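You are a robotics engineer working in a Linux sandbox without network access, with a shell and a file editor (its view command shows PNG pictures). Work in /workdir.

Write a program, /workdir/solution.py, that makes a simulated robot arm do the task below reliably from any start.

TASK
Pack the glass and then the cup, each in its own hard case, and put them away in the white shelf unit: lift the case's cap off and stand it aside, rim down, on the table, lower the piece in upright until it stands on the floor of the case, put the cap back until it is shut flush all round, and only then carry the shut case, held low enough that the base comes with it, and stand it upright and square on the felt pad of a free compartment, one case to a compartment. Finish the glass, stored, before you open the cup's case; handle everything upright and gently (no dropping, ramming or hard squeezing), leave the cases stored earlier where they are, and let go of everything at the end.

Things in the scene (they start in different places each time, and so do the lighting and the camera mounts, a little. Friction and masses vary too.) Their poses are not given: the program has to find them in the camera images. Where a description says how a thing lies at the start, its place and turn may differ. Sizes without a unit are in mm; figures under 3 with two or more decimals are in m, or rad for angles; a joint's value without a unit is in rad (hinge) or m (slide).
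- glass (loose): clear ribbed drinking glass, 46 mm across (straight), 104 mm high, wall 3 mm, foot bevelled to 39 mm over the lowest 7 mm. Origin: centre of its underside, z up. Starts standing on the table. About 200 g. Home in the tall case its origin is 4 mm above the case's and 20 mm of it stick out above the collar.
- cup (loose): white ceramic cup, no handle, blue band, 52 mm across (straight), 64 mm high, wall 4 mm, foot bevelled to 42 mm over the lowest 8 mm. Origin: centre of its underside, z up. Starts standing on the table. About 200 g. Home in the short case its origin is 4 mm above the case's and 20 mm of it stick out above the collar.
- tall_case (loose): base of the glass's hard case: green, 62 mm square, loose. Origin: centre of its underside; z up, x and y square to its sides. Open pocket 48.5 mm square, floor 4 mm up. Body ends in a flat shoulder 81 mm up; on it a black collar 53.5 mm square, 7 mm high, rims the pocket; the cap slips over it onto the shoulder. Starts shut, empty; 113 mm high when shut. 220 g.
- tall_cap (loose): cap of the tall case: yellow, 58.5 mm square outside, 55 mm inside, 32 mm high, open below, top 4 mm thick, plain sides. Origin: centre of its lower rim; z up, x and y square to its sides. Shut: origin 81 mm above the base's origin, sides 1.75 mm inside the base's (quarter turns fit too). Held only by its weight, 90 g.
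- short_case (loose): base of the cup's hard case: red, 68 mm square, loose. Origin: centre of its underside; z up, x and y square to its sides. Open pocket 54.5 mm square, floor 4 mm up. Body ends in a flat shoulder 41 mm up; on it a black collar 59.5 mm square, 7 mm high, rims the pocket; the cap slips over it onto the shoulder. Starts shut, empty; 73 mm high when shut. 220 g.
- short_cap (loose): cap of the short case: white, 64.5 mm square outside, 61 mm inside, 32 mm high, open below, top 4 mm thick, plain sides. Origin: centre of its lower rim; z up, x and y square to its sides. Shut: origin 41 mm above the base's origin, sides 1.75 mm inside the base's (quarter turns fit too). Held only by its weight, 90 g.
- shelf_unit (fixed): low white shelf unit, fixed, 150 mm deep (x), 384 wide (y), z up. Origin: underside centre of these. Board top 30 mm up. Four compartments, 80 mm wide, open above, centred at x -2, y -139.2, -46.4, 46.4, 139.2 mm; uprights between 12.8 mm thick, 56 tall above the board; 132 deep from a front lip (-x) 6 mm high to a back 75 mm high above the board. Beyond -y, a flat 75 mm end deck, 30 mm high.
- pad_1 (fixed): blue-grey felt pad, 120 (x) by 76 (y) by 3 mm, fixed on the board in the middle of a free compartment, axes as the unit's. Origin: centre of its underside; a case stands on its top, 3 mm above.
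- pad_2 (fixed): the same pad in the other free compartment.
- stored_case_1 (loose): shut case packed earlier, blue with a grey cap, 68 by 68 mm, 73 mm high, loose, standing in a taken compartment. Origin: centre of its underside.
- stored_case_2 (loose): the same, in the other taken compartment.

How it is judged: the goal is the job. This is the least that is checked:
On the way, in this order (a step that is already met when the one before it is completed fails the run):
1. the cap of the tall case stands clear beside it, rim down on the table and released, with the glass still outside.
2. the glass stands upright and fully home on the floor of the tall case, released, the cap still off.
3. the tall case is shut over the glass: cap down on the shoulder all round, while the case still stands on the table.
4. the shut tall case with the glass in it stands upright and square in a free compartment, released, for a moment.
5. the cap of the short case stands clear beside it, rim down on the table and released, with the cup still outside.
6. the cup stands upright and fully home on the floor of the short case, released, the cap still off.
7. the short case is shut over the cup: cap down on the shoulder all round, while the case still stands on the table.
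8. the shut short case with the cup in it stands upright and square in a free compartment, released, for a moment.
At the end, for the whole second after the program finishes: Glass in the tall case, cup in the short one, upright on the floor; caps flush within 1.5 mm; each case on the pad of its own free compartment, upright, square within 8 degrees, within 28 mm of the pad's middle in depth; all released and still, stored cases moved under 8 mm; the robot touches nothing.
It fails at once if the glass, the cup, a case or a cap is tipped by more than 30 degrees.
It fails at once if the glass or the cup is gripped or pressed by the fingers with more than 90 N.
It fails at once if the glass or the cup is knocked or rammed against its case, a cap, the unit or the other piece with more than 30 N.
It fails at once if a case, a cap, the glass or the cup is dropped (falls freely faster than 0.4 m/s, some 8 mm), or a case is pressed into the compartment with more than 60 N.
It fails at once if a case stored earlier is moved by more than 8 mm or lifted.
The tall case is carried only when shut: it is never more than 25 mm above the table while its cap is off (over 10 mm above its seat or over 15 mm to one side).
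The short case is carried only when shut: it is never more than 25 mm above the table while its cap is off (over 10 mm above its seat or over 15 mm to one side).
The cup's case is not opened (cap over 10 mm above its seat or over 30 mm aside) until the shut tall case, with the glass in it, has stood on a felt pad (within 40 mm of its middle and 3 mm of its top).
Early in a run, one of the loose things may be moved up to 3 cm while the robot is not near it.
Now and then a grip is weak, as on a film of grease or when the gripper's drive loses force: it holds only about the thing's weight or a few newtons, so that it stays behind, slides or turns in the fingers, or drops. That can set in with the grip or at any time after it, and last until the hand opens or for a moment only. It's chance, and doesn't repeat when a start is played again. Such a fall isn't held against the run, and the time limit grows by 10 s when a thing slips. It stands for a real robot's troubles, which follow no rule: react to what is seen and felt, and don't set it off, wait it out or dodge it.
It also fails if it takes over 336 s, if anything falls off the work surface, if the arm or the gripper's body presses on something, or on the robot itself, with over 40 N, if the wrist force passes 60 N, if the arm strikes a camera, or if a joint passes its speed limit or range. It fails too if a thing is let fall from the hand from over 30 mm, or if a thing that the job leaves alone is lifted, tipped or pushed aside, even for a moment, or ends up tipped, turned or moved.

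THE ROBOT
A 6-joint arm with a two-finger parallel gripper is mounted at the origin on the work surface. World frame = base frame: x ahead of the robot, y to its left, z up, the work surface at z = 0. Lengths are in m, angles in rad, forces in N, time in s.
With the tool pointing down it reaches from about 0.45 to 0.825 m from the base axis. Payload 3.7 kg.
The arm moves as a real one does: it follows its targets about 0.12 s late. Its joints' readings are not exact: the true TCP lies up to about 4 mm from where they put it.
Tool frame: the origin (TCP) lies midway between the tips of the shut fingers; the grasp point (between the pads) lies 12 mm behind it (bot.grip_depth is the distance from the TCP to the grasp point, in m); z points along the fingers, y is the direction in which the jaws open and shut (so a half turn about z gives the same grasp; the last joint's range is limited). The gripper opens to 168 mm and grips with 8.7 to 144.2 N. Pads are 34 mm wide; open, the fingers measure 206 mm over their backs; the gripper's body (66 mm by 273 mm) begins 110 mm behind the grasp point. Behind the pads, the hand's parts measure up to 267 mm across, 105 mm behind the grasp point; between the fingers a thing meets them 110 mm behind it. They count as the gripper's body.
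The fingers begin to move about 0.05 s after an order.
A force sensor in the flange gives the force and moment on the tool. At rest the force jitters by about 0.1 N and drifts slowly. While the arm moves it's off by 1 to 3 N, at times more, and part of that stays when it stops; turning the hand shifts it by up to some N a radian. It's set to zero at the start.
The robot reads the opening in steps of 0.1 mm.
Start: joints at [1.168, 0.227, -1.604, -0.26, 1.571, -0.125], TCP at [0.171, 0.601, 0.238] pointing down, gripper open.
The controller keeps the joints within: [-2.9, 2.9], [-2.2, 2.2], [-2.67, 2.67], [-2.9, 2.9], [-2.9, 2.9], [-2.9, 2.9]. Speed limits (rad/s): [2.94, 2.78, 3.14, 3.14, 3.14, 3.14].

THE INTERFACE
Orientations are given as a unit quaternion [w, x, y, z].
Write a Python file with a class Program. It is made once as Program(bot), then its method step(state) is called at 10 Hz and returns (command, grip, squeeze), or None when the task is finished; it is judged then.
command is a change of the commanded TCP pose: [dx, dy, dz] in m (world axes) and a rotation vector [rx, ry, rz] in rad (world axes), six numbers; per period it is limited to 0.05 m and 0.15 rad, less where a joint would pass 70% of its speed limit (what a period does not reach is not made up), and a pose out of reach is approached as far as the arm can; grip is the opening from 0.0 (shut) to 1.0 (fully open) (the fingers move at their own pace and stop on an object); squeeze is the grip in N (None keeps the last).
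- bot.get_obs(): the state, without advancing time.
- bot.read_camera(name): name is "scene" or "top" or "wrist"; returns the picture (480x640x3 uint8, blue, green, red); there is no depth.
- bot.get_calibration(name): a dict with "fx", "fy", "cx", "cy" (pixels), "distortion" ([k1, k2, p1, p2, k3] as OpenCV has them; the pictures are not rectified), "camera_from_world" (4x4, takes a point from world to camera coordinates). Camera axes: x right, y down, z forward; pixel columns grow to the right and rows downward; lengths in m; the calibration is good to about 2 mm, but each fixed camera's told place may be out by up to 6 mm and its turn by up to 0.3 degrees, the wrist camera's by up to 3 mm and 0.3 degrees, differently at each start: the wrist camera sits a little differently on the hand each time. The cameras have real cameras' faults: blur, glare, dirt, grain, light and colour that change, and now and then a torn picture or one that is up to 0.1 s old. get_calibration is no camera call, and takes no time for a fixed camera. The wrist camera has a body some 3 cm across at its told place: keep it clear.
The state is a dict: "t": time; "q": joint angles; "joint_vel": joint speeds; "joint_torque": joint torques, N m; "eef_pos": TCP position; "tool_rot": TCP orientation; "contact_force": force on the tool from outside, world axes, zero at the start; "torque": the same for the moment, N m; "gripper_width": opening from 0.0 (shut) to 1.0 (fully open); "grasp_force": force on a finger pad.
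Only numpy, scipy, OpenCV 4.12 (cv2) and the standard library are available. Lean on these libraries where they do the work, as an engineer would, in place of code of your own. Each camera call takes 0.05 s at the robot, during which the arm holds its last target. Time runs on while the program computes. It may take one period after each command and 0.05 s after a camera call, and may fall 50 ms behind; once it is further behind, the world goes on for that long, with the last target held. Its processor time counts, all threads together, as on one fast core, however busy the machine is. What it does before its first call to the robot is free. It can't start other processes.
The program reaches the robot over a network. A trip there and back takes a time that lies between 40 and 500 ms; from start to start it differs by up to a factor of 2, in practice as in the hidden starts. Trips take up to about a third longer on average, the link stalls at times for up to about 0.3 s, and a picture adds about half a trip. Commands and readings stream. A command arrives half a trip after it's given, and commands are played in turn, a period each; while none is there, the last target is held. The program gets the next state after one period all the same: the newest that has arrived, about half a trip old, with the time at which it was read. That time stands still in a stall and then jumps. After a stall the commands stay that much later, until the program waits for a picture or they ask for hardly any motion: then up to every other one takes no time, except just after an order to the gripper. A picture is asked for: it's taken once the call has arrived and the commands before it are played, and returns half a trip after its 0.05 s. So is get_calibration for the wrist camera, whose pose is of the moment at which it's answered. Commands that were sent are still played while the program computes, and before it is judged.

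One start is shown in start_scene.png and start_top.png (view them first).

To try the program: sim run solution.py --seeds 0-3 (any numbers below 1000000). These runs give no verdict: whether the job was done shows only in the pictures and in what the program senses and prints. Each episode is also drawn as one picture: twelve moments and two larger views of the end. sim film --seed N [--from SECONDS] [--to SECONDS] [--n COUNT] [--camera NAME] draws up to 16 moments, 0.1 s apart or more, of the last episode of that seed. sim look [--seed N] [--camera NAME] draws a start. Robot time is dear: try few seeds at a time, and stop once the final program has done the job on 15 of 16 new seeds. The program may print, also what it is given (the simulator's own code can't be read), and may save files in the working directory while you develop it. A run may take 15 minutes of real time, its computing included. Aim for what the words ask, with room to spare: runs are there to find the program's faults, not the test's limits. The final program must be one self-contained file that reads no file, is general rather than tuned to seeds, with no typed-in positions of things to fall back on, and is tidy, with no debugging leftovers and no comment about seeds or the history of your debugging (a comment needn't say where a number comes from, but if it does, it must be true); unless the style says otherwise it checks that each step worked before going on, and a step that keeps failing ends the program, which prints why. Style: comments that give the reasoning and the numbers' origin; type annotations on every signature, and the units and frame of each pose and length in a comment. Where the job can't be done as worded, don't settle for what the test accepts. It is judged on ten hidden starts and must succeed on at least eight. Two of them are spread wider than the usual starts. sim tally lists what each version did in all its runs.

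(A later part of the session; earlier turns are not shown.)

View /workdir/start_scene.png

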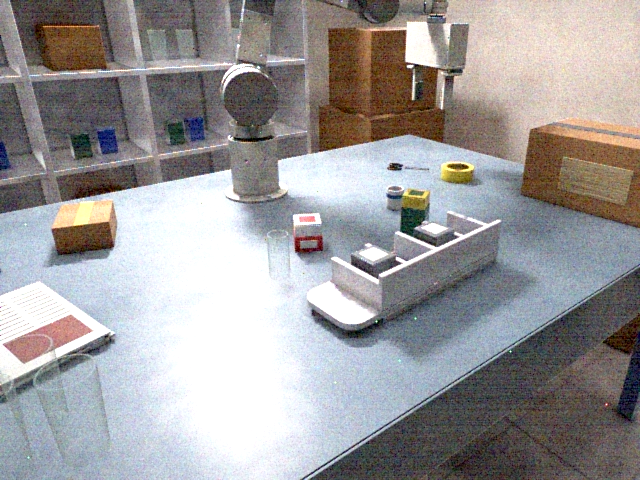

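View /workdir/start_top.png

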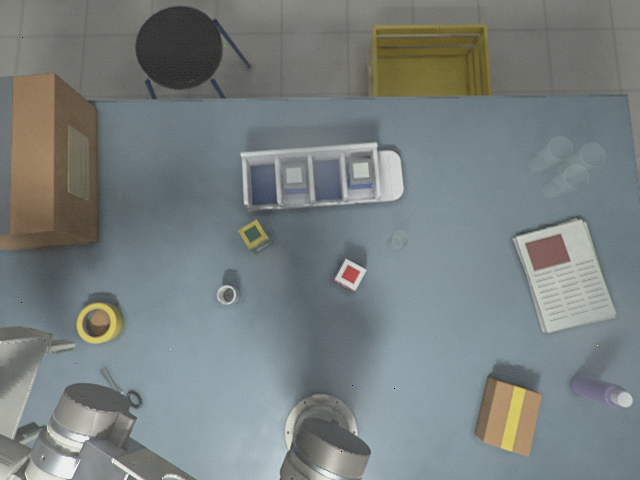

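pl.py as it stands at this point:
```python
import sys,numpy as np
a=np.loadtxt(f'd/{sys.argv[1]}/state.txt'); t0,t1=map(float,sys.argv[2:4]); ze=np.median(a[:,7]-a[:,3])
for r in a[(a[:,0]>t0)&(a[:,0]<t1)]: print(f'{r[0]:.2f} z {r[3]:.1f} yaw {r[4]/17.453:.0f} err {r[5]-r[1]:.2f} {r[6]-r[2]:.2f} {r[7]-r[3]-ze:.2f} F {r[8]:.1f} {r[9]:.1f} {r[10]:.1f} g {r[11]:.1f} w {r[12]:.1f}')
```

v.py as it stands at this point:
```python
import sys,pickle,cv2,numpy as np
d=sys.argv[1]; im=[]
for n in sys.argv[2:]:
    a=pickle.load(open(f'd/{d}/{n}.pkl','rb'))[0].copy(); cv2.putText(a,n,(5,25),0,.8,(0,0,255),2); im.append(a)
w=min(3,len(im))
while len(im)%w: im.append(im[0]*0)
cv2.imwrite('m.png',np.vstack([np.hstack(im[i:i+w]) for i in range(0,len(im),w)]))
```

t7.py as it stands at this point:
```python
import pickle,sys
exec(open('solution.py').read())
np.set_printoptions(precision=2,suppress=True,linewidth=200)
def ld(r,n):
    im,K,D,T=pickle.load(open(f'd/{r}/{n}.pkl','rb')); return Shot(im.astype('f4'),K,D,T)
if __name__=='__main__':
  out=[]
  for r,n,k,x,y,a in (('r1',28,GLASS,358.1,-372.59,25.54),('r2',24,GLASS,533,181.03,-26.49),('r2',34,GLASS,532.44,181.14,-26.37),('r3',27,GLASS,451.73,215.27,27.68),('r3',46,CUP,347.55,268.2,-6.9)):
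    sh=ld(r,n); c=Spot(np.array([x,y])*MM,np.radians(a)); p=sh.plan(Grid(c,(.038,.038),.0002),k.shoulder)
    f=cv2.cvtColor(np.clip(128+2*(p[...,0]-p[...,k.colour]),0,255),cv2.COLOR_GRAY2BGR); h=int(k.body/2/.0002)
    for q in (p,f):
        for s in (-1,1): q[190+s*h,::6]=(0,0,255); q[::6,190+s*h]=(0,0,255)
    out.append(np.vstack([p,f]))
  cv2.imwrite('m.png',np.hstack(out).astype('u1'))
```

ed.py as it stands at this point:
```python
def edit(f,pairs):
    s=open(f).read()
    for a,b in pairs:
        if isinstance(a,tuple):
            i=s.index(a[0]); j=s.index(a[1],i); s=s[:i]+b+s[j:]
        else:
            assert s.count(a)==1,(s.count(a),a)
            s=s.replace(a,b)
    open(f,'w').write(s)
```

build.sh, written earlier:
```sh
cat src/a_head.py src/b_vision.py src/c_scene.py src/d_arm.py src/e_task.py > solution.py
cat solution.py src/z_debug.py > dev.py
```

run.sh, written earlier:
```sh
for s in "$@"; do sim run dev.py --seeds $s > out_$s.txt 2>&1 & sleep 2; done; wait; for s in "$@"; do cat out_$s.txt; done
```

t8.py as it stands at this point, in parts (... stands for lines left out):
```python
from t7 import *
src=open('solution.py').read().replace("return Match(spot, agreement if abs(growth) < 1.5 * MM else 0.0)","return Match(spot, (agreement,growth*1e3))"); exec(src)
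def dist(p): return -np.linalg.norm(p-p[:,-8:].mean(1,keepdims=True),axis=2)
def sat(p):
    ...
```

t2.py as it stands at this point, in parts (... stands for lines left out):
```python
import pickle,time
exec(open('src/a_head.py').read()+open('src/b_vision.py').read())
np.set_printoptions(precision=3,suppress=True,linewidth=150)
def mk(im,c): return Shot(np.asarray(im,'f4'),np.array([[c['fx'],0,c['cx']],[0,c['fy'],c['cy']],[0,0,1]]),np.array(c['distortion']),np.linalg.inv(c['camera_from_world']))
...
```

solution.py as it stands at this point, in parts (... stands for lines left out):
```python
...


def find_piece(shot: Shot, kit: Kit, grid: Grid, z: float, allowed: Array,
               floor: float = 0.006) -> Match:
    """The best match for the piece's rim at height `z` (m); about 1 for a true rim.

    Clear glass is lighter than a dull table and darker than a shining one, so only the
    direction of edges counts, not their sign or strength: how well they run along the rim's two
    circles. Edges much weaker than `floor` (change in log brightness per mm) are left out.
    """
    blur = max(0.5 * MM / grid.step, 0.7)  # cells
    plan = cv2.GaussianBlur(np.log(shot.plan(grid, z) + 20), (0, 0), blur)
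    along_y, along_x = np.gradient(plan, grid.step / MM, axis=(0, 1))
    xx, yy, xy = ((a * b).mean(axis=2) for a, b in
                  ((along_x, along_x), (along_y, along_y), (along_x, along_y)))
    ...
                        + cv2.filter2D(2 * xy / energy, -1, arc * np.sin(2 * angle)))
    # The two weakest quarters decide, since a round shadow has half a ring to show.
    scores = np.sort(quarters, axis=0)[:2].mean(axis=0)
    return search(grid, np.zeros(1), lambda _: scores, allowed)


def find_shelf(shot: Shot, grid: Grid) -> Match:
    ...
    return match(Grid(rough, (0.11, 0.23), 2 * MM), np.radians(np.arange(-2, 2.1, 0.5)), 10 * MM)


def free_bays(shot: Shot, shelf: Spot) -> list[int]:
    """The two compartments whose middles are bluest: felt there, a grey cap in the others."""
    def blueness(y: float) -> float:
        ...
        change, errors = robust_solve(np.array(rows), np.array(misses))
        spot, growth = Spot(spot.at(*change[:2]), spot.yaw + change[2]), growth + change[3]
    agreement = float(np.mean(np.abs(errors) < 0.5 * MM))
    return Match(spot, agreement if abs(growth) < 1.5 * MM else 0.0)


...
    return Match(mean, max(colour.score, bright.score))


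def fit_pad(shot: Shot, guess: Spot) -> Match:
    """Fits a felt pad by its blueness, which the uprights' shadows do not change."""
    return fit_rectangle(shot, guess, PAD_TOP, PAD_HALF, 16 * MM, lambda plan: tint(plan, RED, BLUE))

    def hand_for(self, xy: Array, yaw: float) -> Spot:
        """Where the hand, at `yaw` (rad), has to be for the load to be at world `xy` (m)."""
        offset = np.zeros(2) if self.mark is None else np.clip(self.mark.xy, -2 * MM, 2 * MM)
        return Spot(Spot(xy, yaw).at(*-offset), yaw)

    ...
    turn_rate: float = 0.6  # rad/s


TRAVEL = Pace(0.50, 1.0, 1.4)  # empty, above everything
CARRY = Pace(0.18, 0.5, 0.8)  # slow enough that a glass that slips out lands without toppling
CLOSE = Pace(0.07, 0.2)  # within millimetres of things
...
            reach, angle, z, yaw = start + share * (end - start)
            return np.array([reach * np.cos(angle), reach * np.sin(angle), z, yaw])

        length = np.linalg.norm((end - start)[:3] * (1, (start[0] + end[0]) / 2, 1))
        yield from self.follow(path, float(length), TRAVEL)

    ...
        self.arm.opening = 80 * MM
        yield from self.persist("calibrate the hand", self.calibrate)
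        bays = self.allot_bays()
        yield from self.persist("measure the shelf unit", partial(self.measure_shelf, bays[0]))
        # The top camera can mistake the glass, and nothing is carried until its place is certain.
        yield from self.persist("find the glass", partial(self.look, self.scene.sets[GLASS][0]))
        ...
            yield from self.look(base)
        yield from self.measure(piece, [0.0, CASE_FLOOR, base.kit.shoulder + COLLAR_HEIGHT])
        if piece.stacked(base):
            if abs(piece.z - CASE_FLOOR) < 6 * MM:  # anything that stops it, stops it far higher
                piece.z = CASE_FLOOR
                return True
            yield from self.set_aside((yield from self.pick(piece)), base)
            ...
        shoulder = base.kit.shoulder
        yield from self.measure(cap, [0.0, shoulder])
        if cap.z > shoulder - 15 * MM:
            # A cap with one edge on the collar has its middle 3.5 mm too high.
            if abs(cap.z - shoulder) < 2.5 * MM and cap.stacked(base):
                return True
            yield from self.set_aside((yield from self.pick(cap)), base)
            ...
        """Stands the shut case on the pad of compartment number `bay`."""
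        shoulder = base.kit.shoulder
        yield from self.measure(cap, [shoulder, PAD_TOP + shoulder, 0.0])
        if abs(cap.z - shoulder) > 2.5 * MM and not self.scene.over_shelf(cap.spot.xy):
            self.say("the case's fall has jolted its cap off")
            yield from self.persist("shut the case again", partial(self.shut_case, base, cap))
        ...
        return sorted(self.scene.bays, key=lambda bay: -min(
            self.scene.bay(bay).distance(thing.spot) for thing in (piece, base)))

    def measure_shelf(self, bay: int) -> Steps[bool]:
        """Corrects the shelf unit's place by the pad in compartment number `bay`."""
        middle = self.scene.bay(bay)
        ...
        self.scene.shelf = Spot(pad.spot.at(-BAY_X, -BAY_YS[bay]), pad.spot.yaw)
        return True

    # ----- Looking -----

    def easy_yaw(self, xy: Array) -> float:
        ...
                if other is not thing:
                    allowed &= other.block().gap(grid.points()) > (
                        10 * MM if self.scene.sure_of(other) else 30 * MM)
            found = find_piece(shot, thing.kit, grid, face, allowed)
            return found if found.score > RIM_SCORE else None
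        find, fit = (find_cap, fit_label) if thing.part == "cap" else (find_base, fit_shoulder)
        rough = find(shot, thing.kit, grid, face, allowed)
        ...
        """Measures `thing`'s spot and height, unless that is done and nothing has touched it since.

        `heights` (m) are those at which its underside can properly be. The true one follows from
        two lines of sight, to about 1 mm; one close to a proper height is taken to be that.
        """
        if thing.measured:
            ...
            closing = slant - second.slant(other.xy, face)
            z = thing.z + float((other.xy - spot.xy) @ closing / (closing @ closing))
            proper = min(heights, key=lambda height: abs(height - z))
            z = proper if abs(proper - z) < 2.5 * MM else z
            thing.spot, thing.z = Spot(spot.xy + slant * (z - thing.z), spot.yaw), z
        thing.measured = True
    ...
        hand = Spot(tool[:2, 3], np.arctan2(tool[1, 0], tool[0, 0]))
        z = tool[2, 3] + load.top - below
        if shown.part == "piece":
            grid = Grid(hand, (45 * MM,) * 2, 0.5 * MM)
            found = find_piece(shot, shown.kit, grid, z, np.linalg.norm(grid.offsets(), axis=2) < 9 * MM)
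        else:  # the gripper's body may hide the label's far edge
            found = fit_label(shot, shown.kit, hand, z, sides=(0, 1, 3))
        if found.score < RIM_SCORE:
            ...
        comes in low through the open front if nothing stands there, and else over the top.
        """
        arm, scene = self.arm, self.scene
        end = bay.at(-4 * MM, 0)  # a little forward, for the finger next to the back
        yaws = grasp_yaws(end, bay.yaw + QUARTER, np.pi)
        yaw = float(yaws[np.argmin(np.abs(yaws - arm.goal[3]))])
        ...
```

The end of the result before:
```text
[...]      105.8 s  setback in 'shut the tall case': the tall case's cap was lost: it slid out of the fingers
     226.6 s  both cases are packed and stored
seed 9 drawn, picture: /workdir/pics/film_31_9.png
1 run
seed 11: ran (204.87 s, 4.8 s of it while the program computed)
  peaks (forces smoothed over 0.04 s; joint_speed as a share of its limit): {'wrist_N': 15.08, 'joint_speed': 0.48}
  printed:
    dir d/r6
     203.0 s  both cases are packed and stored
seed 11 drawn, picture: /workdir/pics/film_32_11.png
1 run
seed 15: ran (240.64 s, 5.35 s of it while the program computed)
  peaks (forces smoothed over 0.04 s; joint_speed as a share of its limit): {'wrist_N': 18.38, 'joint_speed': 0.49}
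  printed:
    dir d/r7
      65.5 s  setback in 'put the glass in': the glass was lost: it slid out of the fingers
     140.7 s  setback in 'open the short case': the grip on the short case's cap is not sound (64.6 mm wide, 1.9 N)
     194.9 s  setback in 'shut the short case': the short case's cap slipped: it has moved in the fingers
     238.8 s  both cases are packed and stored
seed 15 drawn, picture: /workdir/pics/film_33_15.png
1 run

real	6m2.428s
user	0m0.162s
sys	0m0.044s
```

```bash
cd /workdir; grep -h rawz d/r[4-7]/log.txt | awk '{printf "%s ", $NF}'; echo; grep -h -e feel_down d/r[4-7]/log.txt | awk '{printf "%s ", $3}'; echo; grep -h -e calibrate\  -e fit_pad d/r[4-7]/log.txt | grep -v '##'; grep -v -e best_yaw -e find_cap d/r4/log.txt | awk '($1>28 && $1<50)||($1>174 && $1<206)'; echo;  grep -v -e best_yaw -e find_cap d/r5/log.txt | awk '($1>88 && $1<118)';  echo;  grep -v -e best_yaw -e find_cap d/r7/log.txt | awk '($1>58 && $1<75)'; python3 pl.py r5 93.5 96; python3 pl.py r5 103 105; python3 pl.py r7 62.5 65
```

```text
0.03 -1.19 -0.04 -1.05 -1.69 -3.15 -0.94 -1.11 0.04 -1.31 0.01 -0.86 0.19 -0.73 0.06 -1.32 -0.13 -1.08 -0.43 -0.41 -0.32 -0.69 0.41 -0.52 0.67 -0.17 0.58 -0.34 -0.44 -0.46 -1.24 -0.41 -0.23 
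4.15 3.11 None 3.38 4.27 None 3.74 2.58 3.5 3.42 3.2 None 3.12 None 2.96 3.46 3.88 2.68 None 2.8 None 3.5 2.87 3.07 None 3.48 None 3.38 2.58 3.68 3.05 None 2.98 None 3.32 2.95 3.17 None 3.15 None 3.25 2.74 4.2 3.24 None 3.67 None 3.25 2.73 2.95 None 2.71 7.13 4.37 None 3.5 3.4 
  35.4 calibrate 0.14 zerr -1.85 [  92.5     3.63 -218.54]
  41.0 fit_pad #9  (699.39,38.87,6.33) 0.00
  42.2 fit_pad #10  (696.47,33.48,6.32) 0.62
  26.9 calibrate 0.12 zerr -2.12 [  91.61    0.92 -217.66]
  28.9 fit_pad #9  (663.23,138.56,3.78) 0.91
  29.9 calibrate 0.14 zerr -2.32 [  93.72    1.43 -220.01]
  32.4 fit_pad #9  (696.36,-147.02,-6.65) 0.78
  28.3 calibrate 0.17 zerr -1.80 [  90.86    4.21 -217.53]
  30.6 fit_pad #9  (567.23,-134.39,-6.40) 0.75
  31.5 fit_label #6 glass (348.60,-254.22,15.54) 1.00
  33.5 fit_label #7 glass (348.39,-254.59,15.47) 1.00
  35.4 fit_label #8 glass (348.98,-254.11,15.46) 1.00
  35.4 calibrate 0.14 zerr -1.85 [  92.5     3.63 -218.54]
  35.4 ## done: calibrate the hand
  41.0 fit_pad #9  (699.39,38.87,6.33) 0.00
  41.0 ## setback in 'measure the shelf unit': the felt pad does not show where it should
  42.2 fit_pad #10  (696.47,33.48,6.32) 0.62
  42.2 ## done: measure the shelf unit
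  44.6 find_piece #11 glass (474.66,182.98,0.00) 0.95
  46.3 find_piece #12 glass (474.66,182.90,0.00) 1.00
  46.3 ## done: find the glass
  49.0 fit_label #13 glass (346.77,-253.95,15.58) 1.00
 178.2 find_piece #51 cup (532.33,-303.23,-51.74) 0.73
 178.2 sight_load cup (4.48,-0.50,0.00) w 51.7 f 9.0
 178.2 find_piece #52 cup (532.39,-303.59,-51.71) 0.73
 178.2 sight_load cup (4.47,-0.70,0.00) w 51.7 f 9.0
 178.2 slide 7.81
 181.3 feel_down 3.42 above lowest
 181.3 lower 0.42
 183.2 ## setback in 'put the cup in': the cup slipped: it has moved in the fingers
 184.5 find_piece #53 cup (530.36,-299.72,-51.75) 0.86
 184.5 measure cup (530.36,-299.72,-51.75) z 0.0
 187.2 find_piece #54 cup (530.71,-300.89,-49.47) 0.92
 187.2 sight_load cup (0.72,-0.64,0.00) w 64.1 f 0.0
 189.1 find_piece #55 cup (533.72,-299.43,-49.47) 0.74
 189.1 sight_load cup (1.81,2.70,0.00) w 51.3 f 9.0
 189.7 route [ 530.36 -299.72] [(70, [[530, -400]])]
 190.1 find_piece #56 cup (533.20,-303.13,-49.47) 0.76
 190.1 sight_load cup (4.52,-0.03,0.00) w 51.3 f 9.0
 190.1 find_piece #57 cup (533.37,-303.22,-49.47) 0.74
 190.1 sight_load cup (4.63,0.03,0.00) w 51.3 f 9.0
 190.1 slide 6.16
 192.8 feel_down 3.2 above lowest
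 192.8 lower 0.20
 194.7 ## setback in 'put the cup in': the cup slipped: it has moved in the fingers
 196.0 find_piece #58 cup (531.00,-299.59,-49.47) 0.81
 196.0 measure cup (531.00,-299.59,-49.47) z 0.0
 198.7 find_piece #59 cup (531.39,-300.75,-49.43) 0.94
 198.7 sight_load cup (0.74,-0.58,0.00) w 64.1 f 0.0
 200.7 find_piece #60 cup (531.16,-300.81,-49.43) 0.74
 200.7 sight_load cup (0.86,-0.65,0.00) w 51.3 f 9.0
 201.3 route [ 531.   -299.59] [(70, [[532, -399]])]
 201.8 find_piece #61 cup (533.98,-303.16,-49.43) 0.74
 201.8 sight_load cup (4.56,0.00,0.00) w 51.3 f 9.0
 201.8 find_piece #62 cup (531.00,-300.92,-49.43) 0.73
 201.8 sight_load cup (0.99,-0.80,0.00) w 51.3 f 9.0
 201.8 slide 0.29

  88.9 find_piece #26 glass (475.08,244.63,-62.75) 0.82
  88.9 rawz glass -1.31
  88.9 measure glass (474.94,245.03,-62.75) z 4.0
  88.9 ## done: put the glass in
  88.9 measure tall case's cap (580.14,270.28,-70.88) z 0.0
  91.3 fit_label #27 glass (580.40,269.52,-70.86) 1.00
  91.3 sight_load tall case's cap (0.66,-0.70,0.03) w 70.5 f 0.0
  93.2 fit_label #28 glass (580.35,269.97,-70.76) 1.00
  93.2 sight_load tall case's cap (0.37,-0.13,0.13) w 58.6 f 9.0
  93.7 route [580.14 270.28] [(130, [[474, 244]])]
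  94.1 fit_label #29 glass (579.94,269.87,-70.78) 1.00
  94.1 sight_load tall case's cap (0.36,-0.14,0.10) w 58.6 f 9.0
  94.1 slide -0.02
  96.6 ## setback in 'shut the tall case': the tall case's cap was lost: it slid out of the fingers
  97.8 fit_label #30 glass (579.01,269.74,-70.54) 1.00
  97.8 measure tall case's cap (579.01,269.74,-70.54) z 0.0
 100.4 fit_label #31 glass (579.17,269.10,-70.62) 1.00
 100.4 sight_load tall case's cap (1.11,-0.53,-0.12) w 70.5 f 0.0
 102.3 fit_label #32 glass (579.18,269.56,-70.53) 1.00
 102.3 sight_load tall case's cap (0.24,-0.14,0.01) w 58.6 f 9.0
 102.8 route [579.01 269.74] [(130, [[474, 244]])]
 103.2 fit_label #33 glass (578.76,269.42,-70.54) 1.00
 103.2 sight_load tall case's cap (0.25,-0.14,0.00) w 58.6 f 9.0
 103.2 slide 0.03
 105.8 ## setback in 'shut the tall case': the tall case's cap was lost: it slid out of the fingers
 107.1 fit_label #34 glass (577.84,269.28,-70.20) 1.00
 107.1 measure tall case's cap (577.84,269.28,-70.20) z 0.0
 109.6 fit_label #35 glass (578.01,268.62,-70.21) 1.00
 109.6 sight_load tall case's cap (1.11,-0.53,-0.05) w 70.5 f 0.0
 111.5 fit_label #36 glass (578.03,269.08,-70.28) 1.00
 111.5 sight_load tall case's cap (0.27,-0.14,-0.07) w 58.6 f 9.0
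 112.0 route [577.84 269.28] [(130, [[474, 244]])]
 112.4 fit_label #37 glass (577.63,268.92,-70.27) 1.00
 112.4 sight_load tall case's cap (0.31,-0.13,-0.07) w 58.6 f 9.0
 112.4 slide 0.08

  60.2 find_piece #20 glass (537.69,-343.23,-122.43) 1.19
  60.2 sight_load glass (1.36,-0.30,0.00) w 58.0 f 0.0
  62.3 find_piece #21 glass (537.93,-343.31,-122.46) 1.03
  62.3 sight_load glass (0.97,0.18,0.00) w 44.8 f 9.0
  62.8 route [ 538.28 -342.42] [(22, [[420, -310]]), (110, [[410, -80]])]
  63.2 find_piece #22 glass (537.76,-343.95,-122.46) 0.68
  63.2 sight_load glass (1.58,0.23,0.00) w 44.8 f 9.0
  63.2 slide 1.36
  65.5 ## setback in 'put the glass in': the glass was lost: it slid out of the fingers
  66.8 find_piece #23 glass (538.27,-342.43,-122.46) 1.11
  66.8 measure glass (538.27,-342.43,-122.46) z 0.0
  69.2 find_piece #24 glass (537.72,-343.08,-122.43) 1.18
  69.2 sight_load glass (1.28,-0.35,0.00) w 58.0 f 0.0
  71.1 find_piece #25 glass (537.92,-343.23,-122.46) 1.02
  71.1 sight_load glass (0.89,0.14,0.00) w 44.8 f 9.0
  71.6 route [ 538.27 -342.43] [(22, [[420, -310]]), (110, [[410, -80]])]
  72.0 find_piece #26 glass (537.91,-343.32,-122.47) 1.02
  72.0 sight_load glass (0.93,0.13,0.00) w 44.8 f 9.0
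  72.0 slide 0.07
  73.8 find_piece #27 glass (420.42,-311.33,-115.14) 0.96
  73.8 sight_load glass (0.91,0.37,0.00) w 44.8 f 9.0
  73.8 slide 0.04
93.70 z 12.0 yaw -71 err 0.22 0.08 0.10 F -9.2 -0.8 5.4 g 9.0 w 58.5
93.80 z 13.0 yaw -71 err 0.22 0.08 -0.90 F -9.2 -0.7 5.3 g 9.0 w 58.5
93.89 z 16.0 yaw -71 err 0.19 0.08 -3.90 F -7.0 -0.1 2.4 g 9.0 w 58.5
94.00 z 19.0 yaw -71 err -0.81 -0.26 -6.27 F -7.1 -0.2 -2.6 g 9.0 w 58.5
94.10 z 20.0 yaw -71 err -0.79 -0.26 -4.01 F -7.7 0.0 -2.4 g 9.0 w 58.5
94.32 z 20.9 yaw -71 err -0.31 -0.08 -1.04 F -7.8 -0.6 -1.2 g 9.0 w 58.4
94.42 z 24.9 yaw -71 err -0.54 -0.16 -5.12 F -7.6 -0.6 -1.3 g 9.0 w 58.4
94.53 z 33.6 yaw -71 err -1.11 -0.37 -12.31 F -7.1 -1.1 -2.9 g 9.0 w 58.4
94.62 z 47.1 yaw -71 err -1.29 -0.41 -19.60 F -7.3 -0.4 -2.7 g 9.0 w 58.3
94.72 z 63.6 yaw -71 err -0.78 -0.26 -25.30 F -8.2 -0.4 -1.0 g 0.0 w 54.6
94.83 z 63.6 yaw -71 err 0.21 0.08 -8.05 F -8.0 0.2 -0.2 g 0.0 w 53.8
94.92 z 63.6 yaw -71 err 2.90 0.96 3.83 F -6.5 -0.2 3.1 g 0.0 w 63.0
95.03 z 63.6 yaw -71 err 1.83 0.60 3.20 F -7.4 -0.5 -0.3 g 0.0 w 67.1
95.12 z 63.9 yaw -71 err 0.42 0.17 -0.23 F -7.2 -0.8 -1.5 g 0.0 w 67.5
95.22 z 65.3 yaw -71 err -0.27 -0.07 -2.86 F -7.1 -0.1 -0.5 g 0.0 w 67.5
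95.33 z 68.3 yaw -71 err -0.74 -0.22 -5.61 F -7.0 -0.2 -0.9 g 0.0 w 67.5
95.42 z 72.9 yaw -71 err -1.29 -0.41 -8.58 F -7.3 -0.2 -0.9 g 0.0 w 67.5
95.52 z 78.2 yaw -71 err -1.14 -0.36 -9.67 F -6.8 -0.6 -1.1 g 0.0 w 67.5
95.62 z 82.9 yaw -71 err -0.34 -0.09 -7.74 F -7.0 -0.6 -0.4 g 0.0 w 67.5
95.72 z 85.9 yaw -71 err 0.19 0.08 -4.96 F -7.5 -0.7 -0.0 g 0.0 w 67.5
95.82 z 87.2 yaw -71 err 0.39 0.16 -2.51 F -7.7 -1.1 -0.3 g 0.0 w 67.5
95.92 z 87.6 yaw -71 err 0.31 0.12 -0.74 F -7.6 -0.1 -0.6 g 0.0 w 67.5
103.07 z 19.0 yaw -71 err -0.81 -0.24 -6.28 F -8.3 -0.4 -2.1 g 9.0 w 58.5
103.16 z 20.0 yaw -71 err -0.80 -0.25 -4.30 F -7.7 -0.7 -1.9 g 9.0 w 58.5
103.38 z 20.9 yaw -71 err -0.27 -0.07 -1.03 F -6.9 -0.5 -1.2 g 9.0 w 58.4
103.48 z 24.9 yaw -71 err -0.55 -0.15 -5.12 F -7.1 -0.4 -1.2 g 9.0 w 58.4
103.58 z 33.6 yaw -71 err -1.10 -0.31 -12.57 F -7.4 -0.4 -3.0 g 9.0 w 58.4
103.68 z 47.1 yaw -71 err -1.28 -0.40 -19.58 F -8.0 -0.1 -2.6 g 9.0 w 58.3
103.78 z 63.6 yaw -71 err -0.71 -0.20 -24.10 F -6.4 0.1 -1.0 g 0.0 w 54.5
103.88 z 63.6 yaw -71 err 0.22 0.09 -8.04 F -7.4 0.6 -0.1 g 0.0 w 53.8
103.98 z 63.6 yaw -71 err 3.03 1.01 4.29 F -7.2 -1.2 3.4 g 0.0 w 63.7
104.08 z 63.6 yaw -71 err 2.00 0.67 3.51 F -8.2 -0.2 -0.1 g 0.0 w 66.9
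104.18 z 63.6 yaw -71 err 0.30 0.14 -0.15 F -7.5 -0.9 -0.8 g 0.0 w 67.5
104.28 z 63.9 yaw -71 err -0.25 -0.05 -1.60 F -7.1 -0.1 -1.4 g 0.0 w 67.5
104.38 z 65.3 yaw -71 err -0.37 -0.08 -2.99 F -7.3 -0.1 -0.8 g 0.0 w 67.5
104.48 z 68.3 yaw -71 err -0.68 -0.19 -5.30 F -6.7 -0.1 -1.1 g 0.0 w 67.5
104.58 z 72.9 yaw -71 err -1.22 -0.38 -7.92 F -7.6 -0.8 -1.2 g 0.0 w 67.5
104.68 z 78.2 yaw -71 err -1.02 -0.31 -8.97 F -7.1 0.2 -1.0 g 0.0 w 67.5
104.78 z 82.9 yaw -71 err -0.33 -0.08 -7.67 F -7.7 -0.3 -0.9 g 0.0 w 67.5
104.88 z 85.9 yaw -71 err 0.14 0.05 -5.39 F -7.5 0.4 -0.5 g 0.0 w 67.5
104.98 z 87.2 yaw -71 err 0.39 0.15 -2.23 F -7.7 -0.3 -0.3 g 0.0 w 67.5
62.83 z 88.0 yaw -122 err 0.00 0.04 -0.18 F -2.8 -4.4 1.6 g 9.0 w 44.8
62.92 z 89.0 yaw -122 err -0.01 0.04 -1.19 F -2.6 -4.4 1.3 g 9.0 w 44.8
63.02 z 92.0 yaw -122 err 0.00 0.06 -4.19 F -2.5 -4.4 1.8 g 9.0 w 44.8
63.12 z 95.0 yaw -122 err -0.88 0.76 -7.19 F -2.8 -4.0 -1.4 g 9.0 w 44.8
63.23 z 96.0 yaw -122 err -1.00 0.86 -5.33 F -3.4 -4.4 -1.1 g 9.0 w 44.8
63.47 z 97.8 yaw -122 err 0.18 -0.10 -1.43 F -2.8 -4.7 0.6 g 9.0 w 44.7
63.57 z 103.0 yaw -122 err -0.06 0.08 -6.71 F -2.6 -4.9 -0.8 g 9.0 w 44.7
63.67 z 108.2 yaw -122 err -0.73 0.62 -10.51 F -3.5 -4.3 -1.9 g 9.0 w 44.7
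63.77 z 110.0 yaw -122 err -0.35 0.30 -6.63 F -3.4 -4.6 0.4 g 0.0 w 42.6
63.87 z 110.0 yaw -122 err 0.61 -0.45 -0.49 F -3.5 -5.3 1.7 g 0.0 w 41.1
63.97 z 110.0 yaw -122 err 0.65 -0.51 1.29 F -3.4 -4.9 1.7 g 0.0 w 48.5
64.07 z 110.0 yaw -122 err 0.34 -0.24 0.87 F -3.1 -4.5 1.2 g 0.0 w 54.2
64.17 z 110.0 yaw -122 err 0.22 -0.12 0.41 F -2.6 -4.3 0.7 g 0.0 w 54.9
64.27 z 110.4 yaw -122 err 0.13 -0.06 -0.34 F -2.8 -4.5 0.9 g 0.0 w 55.0
64.37 z 112.1 yaw -122 err 0.00 0.05 -2.16 F -2.8 -4.5 1.2 g 0.0 w 55.0
64.47 z 115.4 yaw -122 err -0.50 0.47 -5.84 F -3.4 -3.9 0.2 g 0.0 w 55.0
64.57 z 120.0 yaw -122 err -0.71 0.63 -8.79 F -3.4 -4.7 -0.8 g 0.0 w 55.0
64.67 z 124.6 yaw -122 err -0.40 0.36 -9.03 F -3.3 -4.2 0.5 g 0.0 w 55.0
64.77 z 127.9 yaw -122 err 0.00 0.03 -6.88 F -3.3 -4.9 0.3 g 0.0 w 55.0
64.87 z 129.6 yaw -122 err 0.27 -0.18 -3.70 F -2.5 -4.6 0.7 g 0.0 w 55.0
64.97 z 130.0 yaw -122 err 0.32 -0.21 -1.15 F -3.4 -4.8 1.1 g 0.0 w 55.0
```

```bash
cd /workdir; python3 v.py r4 9 50 51 53 55 62; grep -B3 'rawz.*-3.15' d/r*/log.txt; python3 pl.py r5 111.9 113.3; awk '$1>35 && $1<41' d/r4/state.txt | awk 'NR%4==0'; grep -m1 shelf d/r4/log.txt
```

View /workdir/m.png

```text
d/r4/log.txt- 215.6 best_yaw cup -47 room 247
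d/r4/log.txt- 215.6 find_piece #63 cup (533.27,-399.83,-46.96) 0.84
d/r4/log.txt- 217.9 find_piece #64 cup (533.76,-400.60,-46.96) 1.04
d/r4/log.txt: 217.9 rawz cup -3.15
112.02 z 12.0 yaw -70 err 0.23 0.09 0.10 F -9.4 -0.7 4.6 g 9.0 w 58.5
112.11 z 13.0 yaw -70 err 0.22 0.10 -0.91 F -9.6 -0.6 4.9 g 9.0 w 58.5
112.22 z 16.0 yaw -70 err 0.20 0.08 -3.89 F -6.2 0.7 0.6 g 9.0 w 58.5
112.32 z 19.0 yaw -70 err -0.80 -0.23 -6.26 F -8.1 -0.2 -2.6 g 9.0 w 58.5
112.41 z 20.0 yaw -70 err -0.81 -0.25 -4.31 F -8.1 -0.4 -2.5 g 9.0 w 58.5
112.62 z 20.9 yaw -70 err -0.24 -0.07 -0.99 F -7.9 -0.4 -1.8 g 9.0 w 58.5
112.72 z 24.9 yaw -70 err -0.55 -0.16 -5.16 F -7.5 -0.6 -2.0 g 9.0 w 58.5
112.83 z 33.6 yaw -70 err -1.14 -0.35 -12.32 F -7.3 -0.3 -2.8 g 9.0 w 58.5
112.93 z 47.1 yaw -70 err -1.29 -0.41 -19.58 F -7.7 -0.6 -4.2 g 9.0 w 58.5
113.03 z 63.6 yaw -70 err -0.83 -0.25 -24.22 F -7.8 -0.4 -3.5 g 9.0 w 58.5
113.13 z 81.0 yaw -70 err -0.13 -0.03 -25.66 F -7.7 -0.3 -3.2 g 9.0 w 58.5
113.22 z 98.4 yaw -70 err 0.33 0.14 -26.83 F -7.6 -0.3 -2.2 g 9.0 w 58.5
35.3667 345.49 -253.95 170.0 -2188.6 345.66 -253.63 168.01 -5.58 11.36 0.68 0.0 80.03
36.35 382.01 -241.49 170.0 -2129.61 353.05 -251.93 168.59 -6.39 10.23 0.34 0.0 80.03
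36.75 517.85 -156.74 170.0 -1902.65 450.47 -207.25 168.39 -6.81 9.28 0.26 0.0 80.03
37.15 640.17 4.04 170.0 -1650.12 589.57 -77.43 167.16 -6.3 8.87 -0.55 0.0 80.03
37.5417 687.52 129.56 170.0 -1498.75 671.92 85.53 165.56 -6.73 11.4 -0.8 0.0 80.03
37.95 689.59 137.72 170.0 -1489.61 686.96 133.89 167.63 -8.94 9.23 0.41 0.0 80.03
38.35 689.59 137.72 170.0 -1489.61 687.31 133.23 168.32 -8.36 8.58 -0.19 0.0 80.03
38.75 689.59 137.72 170.0 -1489.61 687.27 133.82 168.46 -8.21 8.7 0.01 0.0 80.03
39.15 689.59 137.72 170.0 -1489.61 687.26 134.0 168.45 -8.36 8.7 0.18 0.0 80.03
39.5417 689.59 137.72 170.0 -1489.61 687.19 134.0 168.16 -8.46 8.66 0.03 0.0 80.03
39.85 689.59 137.72 170.0 -1489.61 687.18 134.01 168.15 -8.37 8.71 -0.09 0.0 80.03
40.35 689.59 137.72 170.0 -1489.61 687.18 134.0 168.15 -8.57 8.55 0.03 0.0 80.03
40.75 689.59 137.72 170.0 -1489.61 689.68 137.51 168.29 -8.5 8.98 -0.03 0.0 80.03
   0.0 find_shelf #1  (690.60,91.59,6.00) 0.48
```

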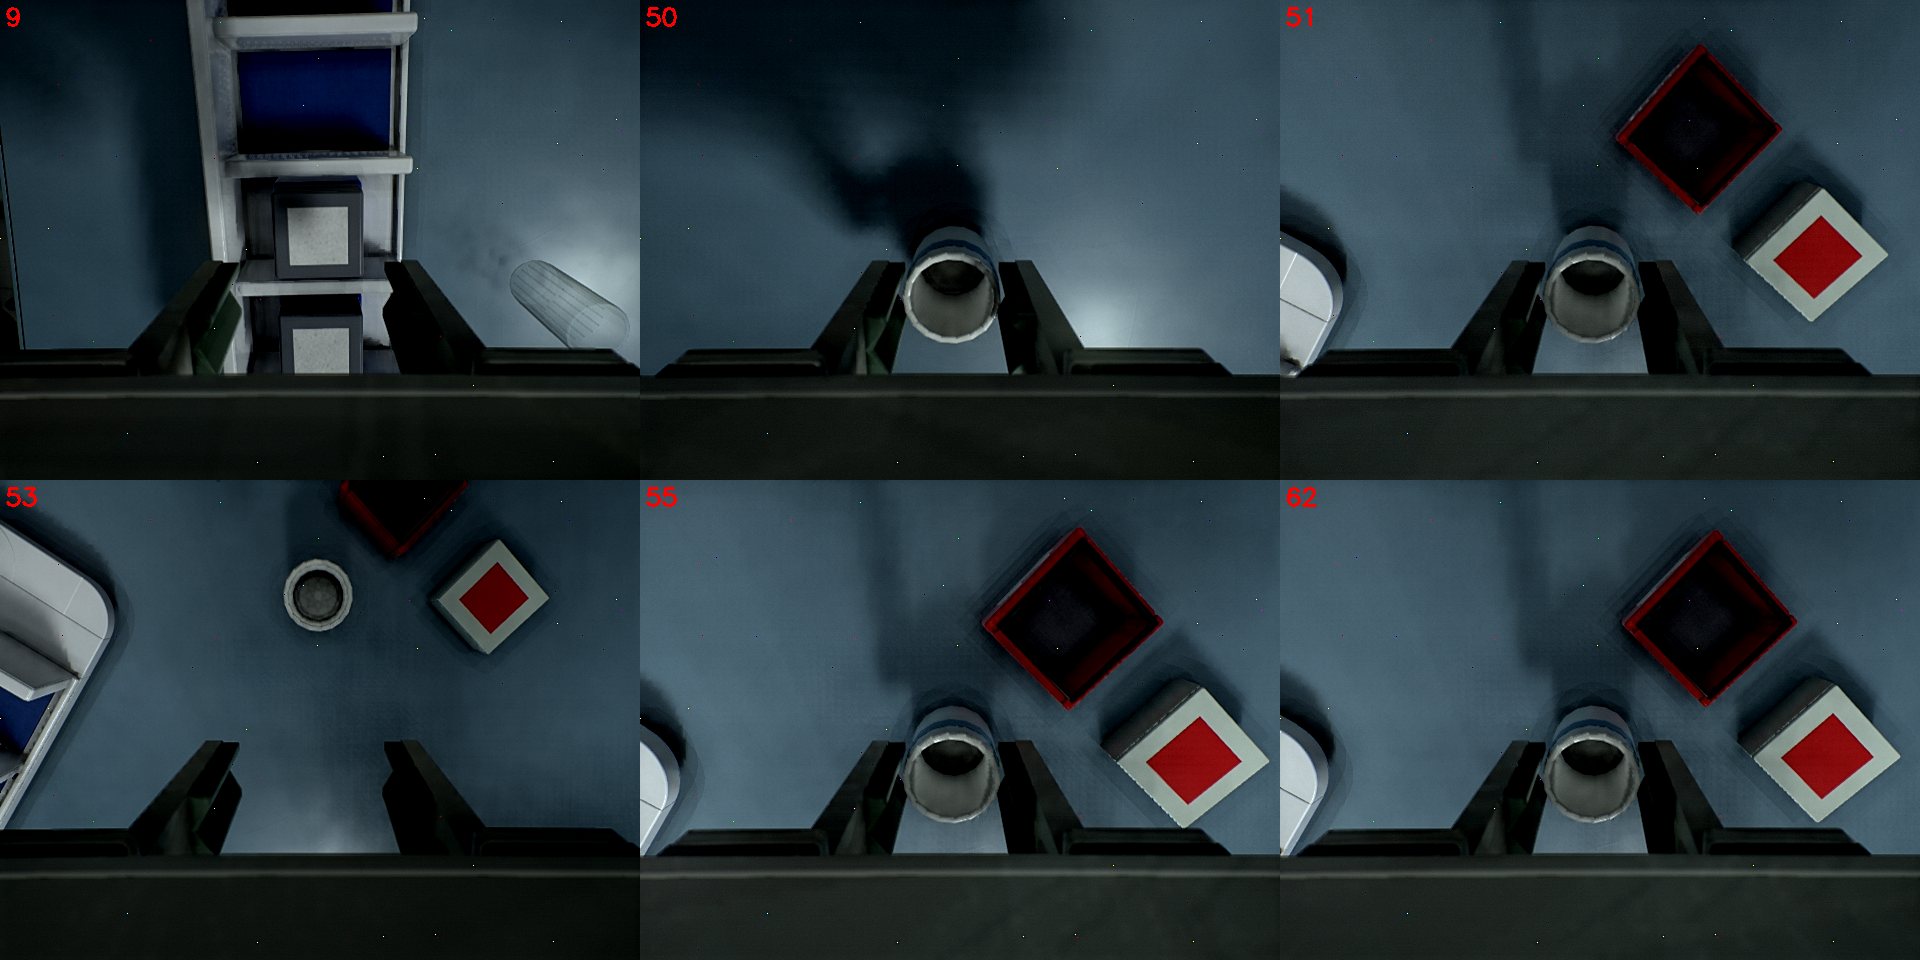

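```bash
cd /workdir; cat > t9.py <<'E'
from t7 import *
import re,glob
src=open('solution.py').read().replace("return Match(spot, agreement if abs(growth) < 1.5 * MM else 0.0)","return Match(spot, (agreement,growth*1e3))"); exec(src)
out=[]
for f in sorted(glob.glob('d/r*/log.txt')):
  for m in list(re.finditer(r'fit_pad #(\d+)  \((.*?)\) (\S+)',open(f).read()))[:2]:
    r=f.split('/')[1]; sh=ld(r,m[1]); x,y,a=map(float,m[2].split(',')); c=Spot(np.array([x,y])*MM,np.radians(a))
    g=Grid(c,(.1,.08),.001); p=sh.plan(g,PAD_TOP); o=Grid(c,(.075,.055),.001).offsets(); row=[]
    for ft in (np.log(p[...,2]+10),np.log(p[...,2]+10)-.5*np.log(p[...,0]+10)):
        b=search(g,np.radians(np.arange(-2,2.1,1)),lambda yaw:-correlate(ft,inside(o@turn(yaw),PAD_HALF+.001,.001),inside(o@turn(yaw),PAD_HALF+.007,.001),.05),np.linalg.norm(g.offsets(),axis=2)<.025); row.append(np.r_[c.local(b.spot.xy)*1e3,np.degrees(b.spot.yaw)-a,b.score])
    for ft in (lambda p:tint(p,2,0),lambda p:np.log(p[...,2]+10)-.5*np.log(p[...,0]+10)):
        q=fit_rectangle(sh,b.spot,PAD_TOP,PAD_HALF,.003,ft); row.append(np.r_[c.local(q.spot.xy)*1e3,np.degrees(q.spot.yaw)-a,q.score])
    print(r,m[1],m[3],*row)
    v=(255*(sh.plan(Grid(q.spot,(.08,.06),.0004),PAD_TOP)/255)**.6).astype('u1')
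    for s in (-1,1): v[150+s*95,::4]=(0,0,255); v[::4,200+s*150]=(0,0,255)
    out.append(v)
while len(out)%4: out.append(out[0]*0)
cv2.imwrite('m.png',np.vstack([np.hstack(out[i:i+4]) for i in range(0,len(out),4)]))
E
python3 t9.py
```

View /workdir/m.png

```text
r0 10 0.88 [ 1.71 -0.4   0.    0.83] [ 1.23 -0.51  0.    0.86] [-0.   -0.    0.    0.88 -0.71] [-0.01  0.13 -0.03  0.91 -0.62]
r1 9 0.91 [ 1.69 -0.44  0.    0.83] [ 1.19 -0.54  0.    0.86] [-0.01 -0.    0.    0.91 -0.7 ] [-0.01  0.21 -0.01  0.81 -0.64]
r1 33 1.00 [ 1.65 -0.12 -0.    0.73] [ 1.2  -0.26 -0.    0.76] [-0.    0.    0.    1.   -0.69] [-0.9  -1.25  0.06  0.75  0.23]
r2 9 0.72 [ 1.64  1.07 -1.    0.74] [ 1.16  0.89 -1.    0.81] [ 0.04 -0.28 -0.32  0.69 -0.61] [ 1.01  0.12 -1.13  0.75  0.26]
r3 9 0.78 [1.16 0.06 0.   0.74] [ 0.86 -0.12  0.    0.81] [ 0.   -0.    0.01  0.75 -0.6 ] [ 0.23 -1.58 -0.    0.75 -0.28]
r4 9 0.00 [-1.13 -3.44  0.    0.91] [-1.66 -3.73  0.    0.82] [-3.35 -3.27 -0.16  0.66 -0.92] [-2.46 -3.95 -0.22  0.69 -0.04]
r4 10 0.62 [2.31 1.65 0.   0.91] [1.93 1.38 0.   0.83] [ 0.02  1.54 -0.04  0.56 -1.08] [1.4  1.74 0.04 0.72 0.33]
r5 9 0.91 [1.41 0.01 0.   0.8 ] [ 1.06 -0.18  0.    0.85] [ 0.    0.   -0.    0.91 -0.47] [-0.07  0.05 -0.07  0.69 -0.5 ]
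r6 9 0.78 [ 1.89 -0.91  0.    0.67] [ 1.22 -0.87  0.    0.76] [-0.   -0.   -0.    0.78 -0.56] [ 0.07 -0.05  0.02  0.88 -0.43]
r7 9 0.75 [ 3.72 -1.3   0.    0.66] [ 2.65 -1.4   0.    0.77] [ 0.02 -0.    0.01  0.78 -1.06] [ 3.03 -0.36  0.09  0.75  1.98]
```

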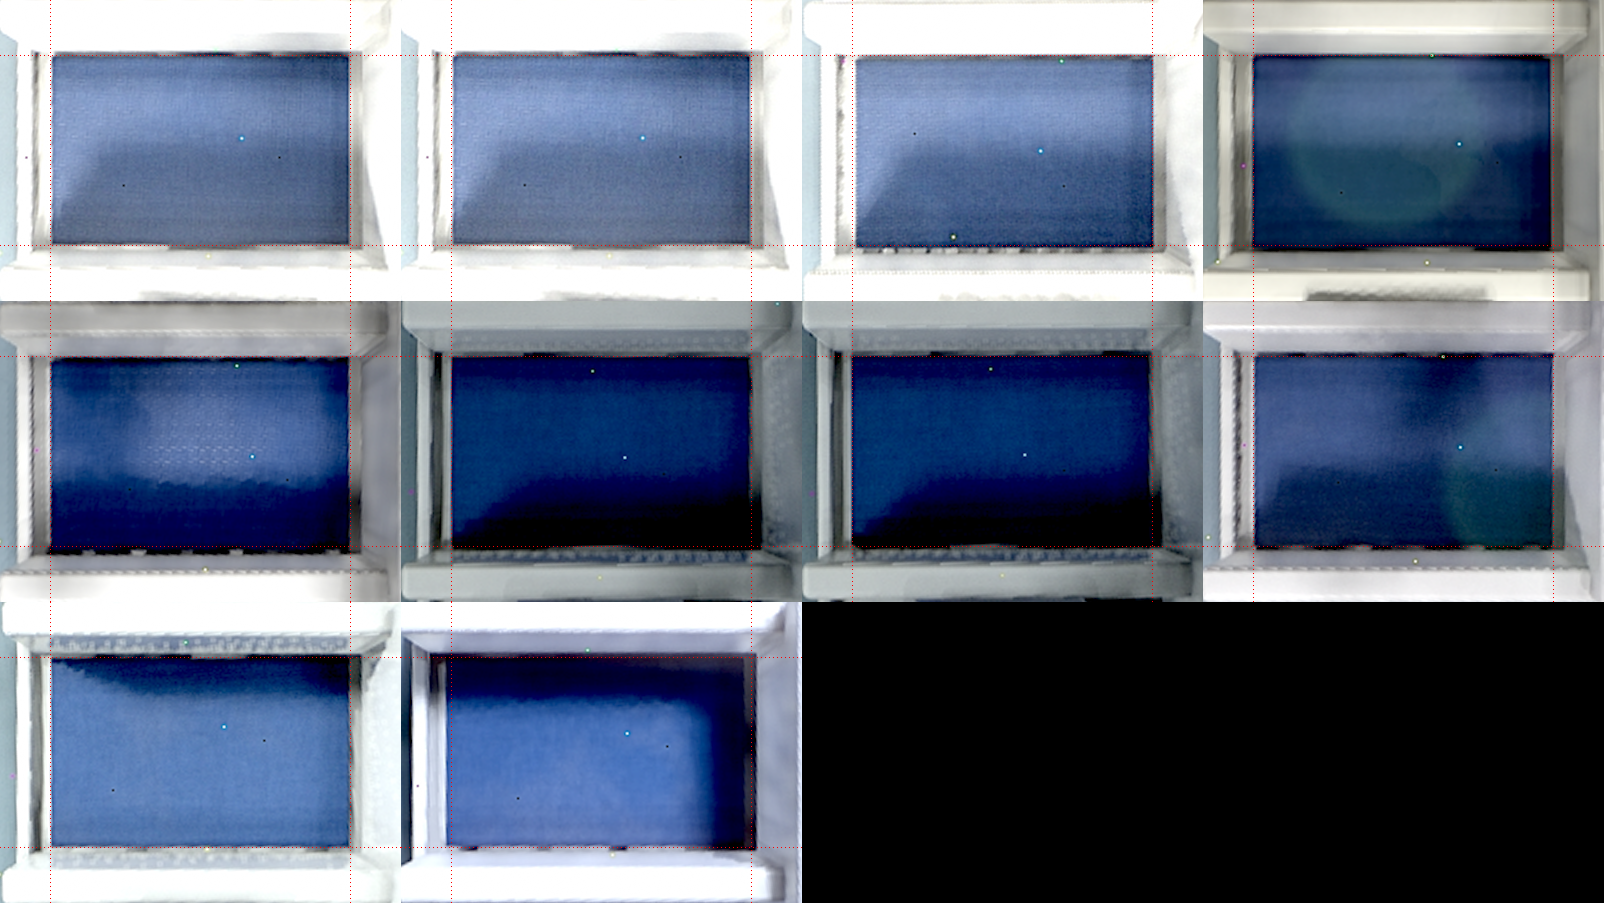

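```bash
cd /workdir; python3 - <<'E'
from ed import edit
s=open('src/b_vision.py').read(); s=s[:s.index('def fit_pad(')]; open('src/b_vision.py','w').write(s)
edit('src/b_vision.py',[
("def free_bays(",'''def find_pad(shot: Shot, guess: Spot) -> Match:
    """The best match within 25 mm of `guess` for a felt pad seen from straight above.

    Its edges are often lost in the uprights' shadows, so its whole area is matched: blue where
    it is lit and black where it is not, and either way less red than the white around it.
    """
    grid = Grid(guess, (0.1, 0.08), MM)
    plan = np.log(shot.plan(grid, PAD_TOP) + 10)
    felt = 0.5 * plan[..., BLUE] - plan[..., RED]
    offsets = Grid(guess, (75 * MM, 55 * MM), MM).offsets()
    pad, surround = (inside(offsets, PAD_HALF + margin, MM) for margin in (MM, 7 * MM))
    return search(grid, np.zeros(1), lambda _: correlate(felt, pad, surround, 0.05),
                  np.linalg.norm(grid.offsets(), axis=2) < 25 * MM)


def free_bays('''),
("               floor: float = 0.006) -> Match:","               floor: float = 0.006, expected: bool = False) -> Match:"),
('''(change in log brightness per mm) are left out.
''','''(change in log brightness per mm) are left out.

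    Seen aslant, the rim's inner edge can pass for its outer one. If the piece is `expected` in
    the middle of the grid, a match elsewhere therefore has to be clearly better.
'''),
("    return search(grid, np.zeros(1), lambda _: scores, allowed)\n",'''    best = search(grid, np.zeros(1), lambda _: scores, allowed)
    if not expected:
        return best
    near = search(grid, np.zeros(1), lambda _: scores, np.linalg.norm(grid.offsets(), axis=2) < 1.5 * MM)
    return near if near.score > best.score - 0.2 else best
'''),
])
edit('src/d_arm.py',[("TRAVEL = Pace(0.50, 1.0, 1.4)  # empty, above everything","TRAVEL = Pace(0.45, 1.0, 1.4)  # empty, above everything; just under the limits per period"),
("(1, (start[0] + end[0]) / 2, 1)","(1, max(start[0], end[0]), 1)")])
edit('src/e_task.py',[
("partial(self.measure_shelf, bays[0]))","self.measure_shelf)"),
(("    def measure_shelf(","    # ----- Looking"),'''    def measure_shelf(self) -> Steps[bool]:
        """Corrects the shelf unit's place by its pads, which also shows that they are free. Its
        yaw stays the top camera's, which saw its whole length."""
        scene, shifts = self.scene, []
        for middle in sorted(map(scene.bay, scene.bays), key=self.arm.spot.distance):
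            pad = find_pad((yield from self.view(middle.xy, self.easy_yaw(middle.xy), True)), middle)
            if pad.score < 0.5:  # a true match scores about 0.8
                raise Setback("a felt pad does not show where it should")
            shifts.append(pad.spot.xy - middle.xy)
        scene.shelf = Spot(scene.shelf.xy + np.mean(shifts, axis=0), scene.shelf.yaw)
        if np.linalg.norm(shifts[0] - shifts[1]) > 8 * MM:
            raise Setback("the two pads do not agree on the unit's place")
        return True

'''),
("find_piece(shot, thing.kit, grid, face, allowed)\n","find_piece(shot, thing.kit, grid, face, allowed, expected=within < 15 * MM)\n"),
('''            grid = Grid(hand, (45 * MM,) * 2, 0.5 * MM)
            found = find_piece(shot, shown.kit, grid, z, np.linalg.norm(grid.offsets(), axis=2) < 9 * MM)
''','''            middle = hand if load.mark is None else Spot(hand.at(*load.mark.xy), hand.yaw)
            grid = Grid(middle, (45 * MM,) * 2, 0.5 * MM)
            allowed = np.linalg.norm(grid.offsets(), axis=2) < 9 * MM
            found = find_piece(shot, shown.kit, grid, z, allowed, expected=True)
'''),
("            z = proper if abs(proper - z) < 2.5 * MM else z","            z = proper if abs(proper - z) < (10 if thing.part == \"piece\" else 2.5) * MM else max(z, 0.0)"),
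("two lines of sight, to about 1 mm; one close to a proper height is taken to be that.","two lines of sight, to about 1 mm for a label and 3 mm for a rim. One close to a proper\n        height is taken to be that: a cap with an edge on the collar is 3.5 mm too high in the\n        middle, and whatever stops a piece stops it far higher."),
('''            if abs(piece.z - CASE_FLOOR) < 6 * MM:  # anything that stops it, stops it far higher
''','''            if piece.z <= CASE_FLOOR:
'''),
("            # A cap with one edge on the collar has its middle 3.5 mm too high.\n            if abs(cap.z - shoulder) < 2.5 * MM and","            if cap.z == shoulder and"),
("        if abs(cap.z - shoulder) > 2.5 * MM and not","        if cap.z != shoulder and not"),
("end = bay.at(-4 * MM, 0)","end = bay.at(-6 * MM, 0)"),
])
edit('src/c_scene.py',[("np.clip(self.mark.xy, -2 * MM, 2 * MM)","np.clip(self.mark.xy, -1.5 * MM, 1.5 * MM)")])
edit('src/z_debug.py',[("'fit_pad'","'find_pad'")])
E
sh build.sh; cat > t10.py <<'E'
import pickle,sys
exec(open('solution.py').read())
def mk(im,c): return Shot(np.asarray(im,'f4'),np.array([[c['fx'],0,c['cx']],[0,c['fy'],c['cy']],[0,0,1]]),np.array(c['distortion']),np.linalg.inv(c['camera_from_world']))
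E
time sh run.sh 1 4 12 19
```

```text
seed 1: ran (227.35 s, 4.88 s of it while the program computed)
  peaks (forces smoothed over 0.04 s; joint_speed as a share of its limit): {'wrist_N': 11.17, 'joint_speed': 0.49}
  printed:
    dir d/r8
     225.4 s  both cases are packed and stored
seed 1 drawn, picture: /workdir/pics/film_34_1.png
1 run
seed 4: ran (222.67 s, 4.87 s of it while the program computed)
  peaks (forces smoothed over 0.04 s; joint_speed as a share of its limit): {'wrist_N': 12.62, 'joint_speed': 0.48}
  printed:
    dir d/r9
     157.9 s  setback in 'put the cup in': the grip on the cup is not sound (50.6 mm wide, 5.1 N)
     220.5 s  both cases are packed and stored
seed 4 drawn, picture: /workdir/pics/film_35_4.png
1 run
seed 12: stopped at 336.01 s: out of time (336.01 s, 5.38 s of it while the program computed)
  peaks (forces smoothed over 0.04 s; joint_speed as a share of its limit): {'wrist_N': 9.19, 'joint_speed': 0.55}
  printed:
    dir d/r10
     104.9 s  setback in 'put the glass in': the glass caught on its case
     148.8 s  setback in 'put the glass in': the glass caught on its case
     192.1 s  setback in 'put the glass in': the glass caught on its case
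seed 12 drawn, picture: /workdir/pics/film_36_12.png
1 run
seed 19: ran (234.81 s, 4.88 s of it while the program computed)
  peaks (forces smoothed over 0.04 s; joint_speed as a share of its limit): {'wrist_N': 9.65, 'joint_speed': 0.49}
  printed:
    dir d/r11
     147.9 s  setback in 'open the short case': the short case's cap slipped: it has moved in the fingers
     232.9 s  both cases are packed and stored
seed 19 drawn, picture: /workdir/pics/film_37_19.png
1 run

real	7m26.890s
user	0m0.195s
sys	0m0.035s
```

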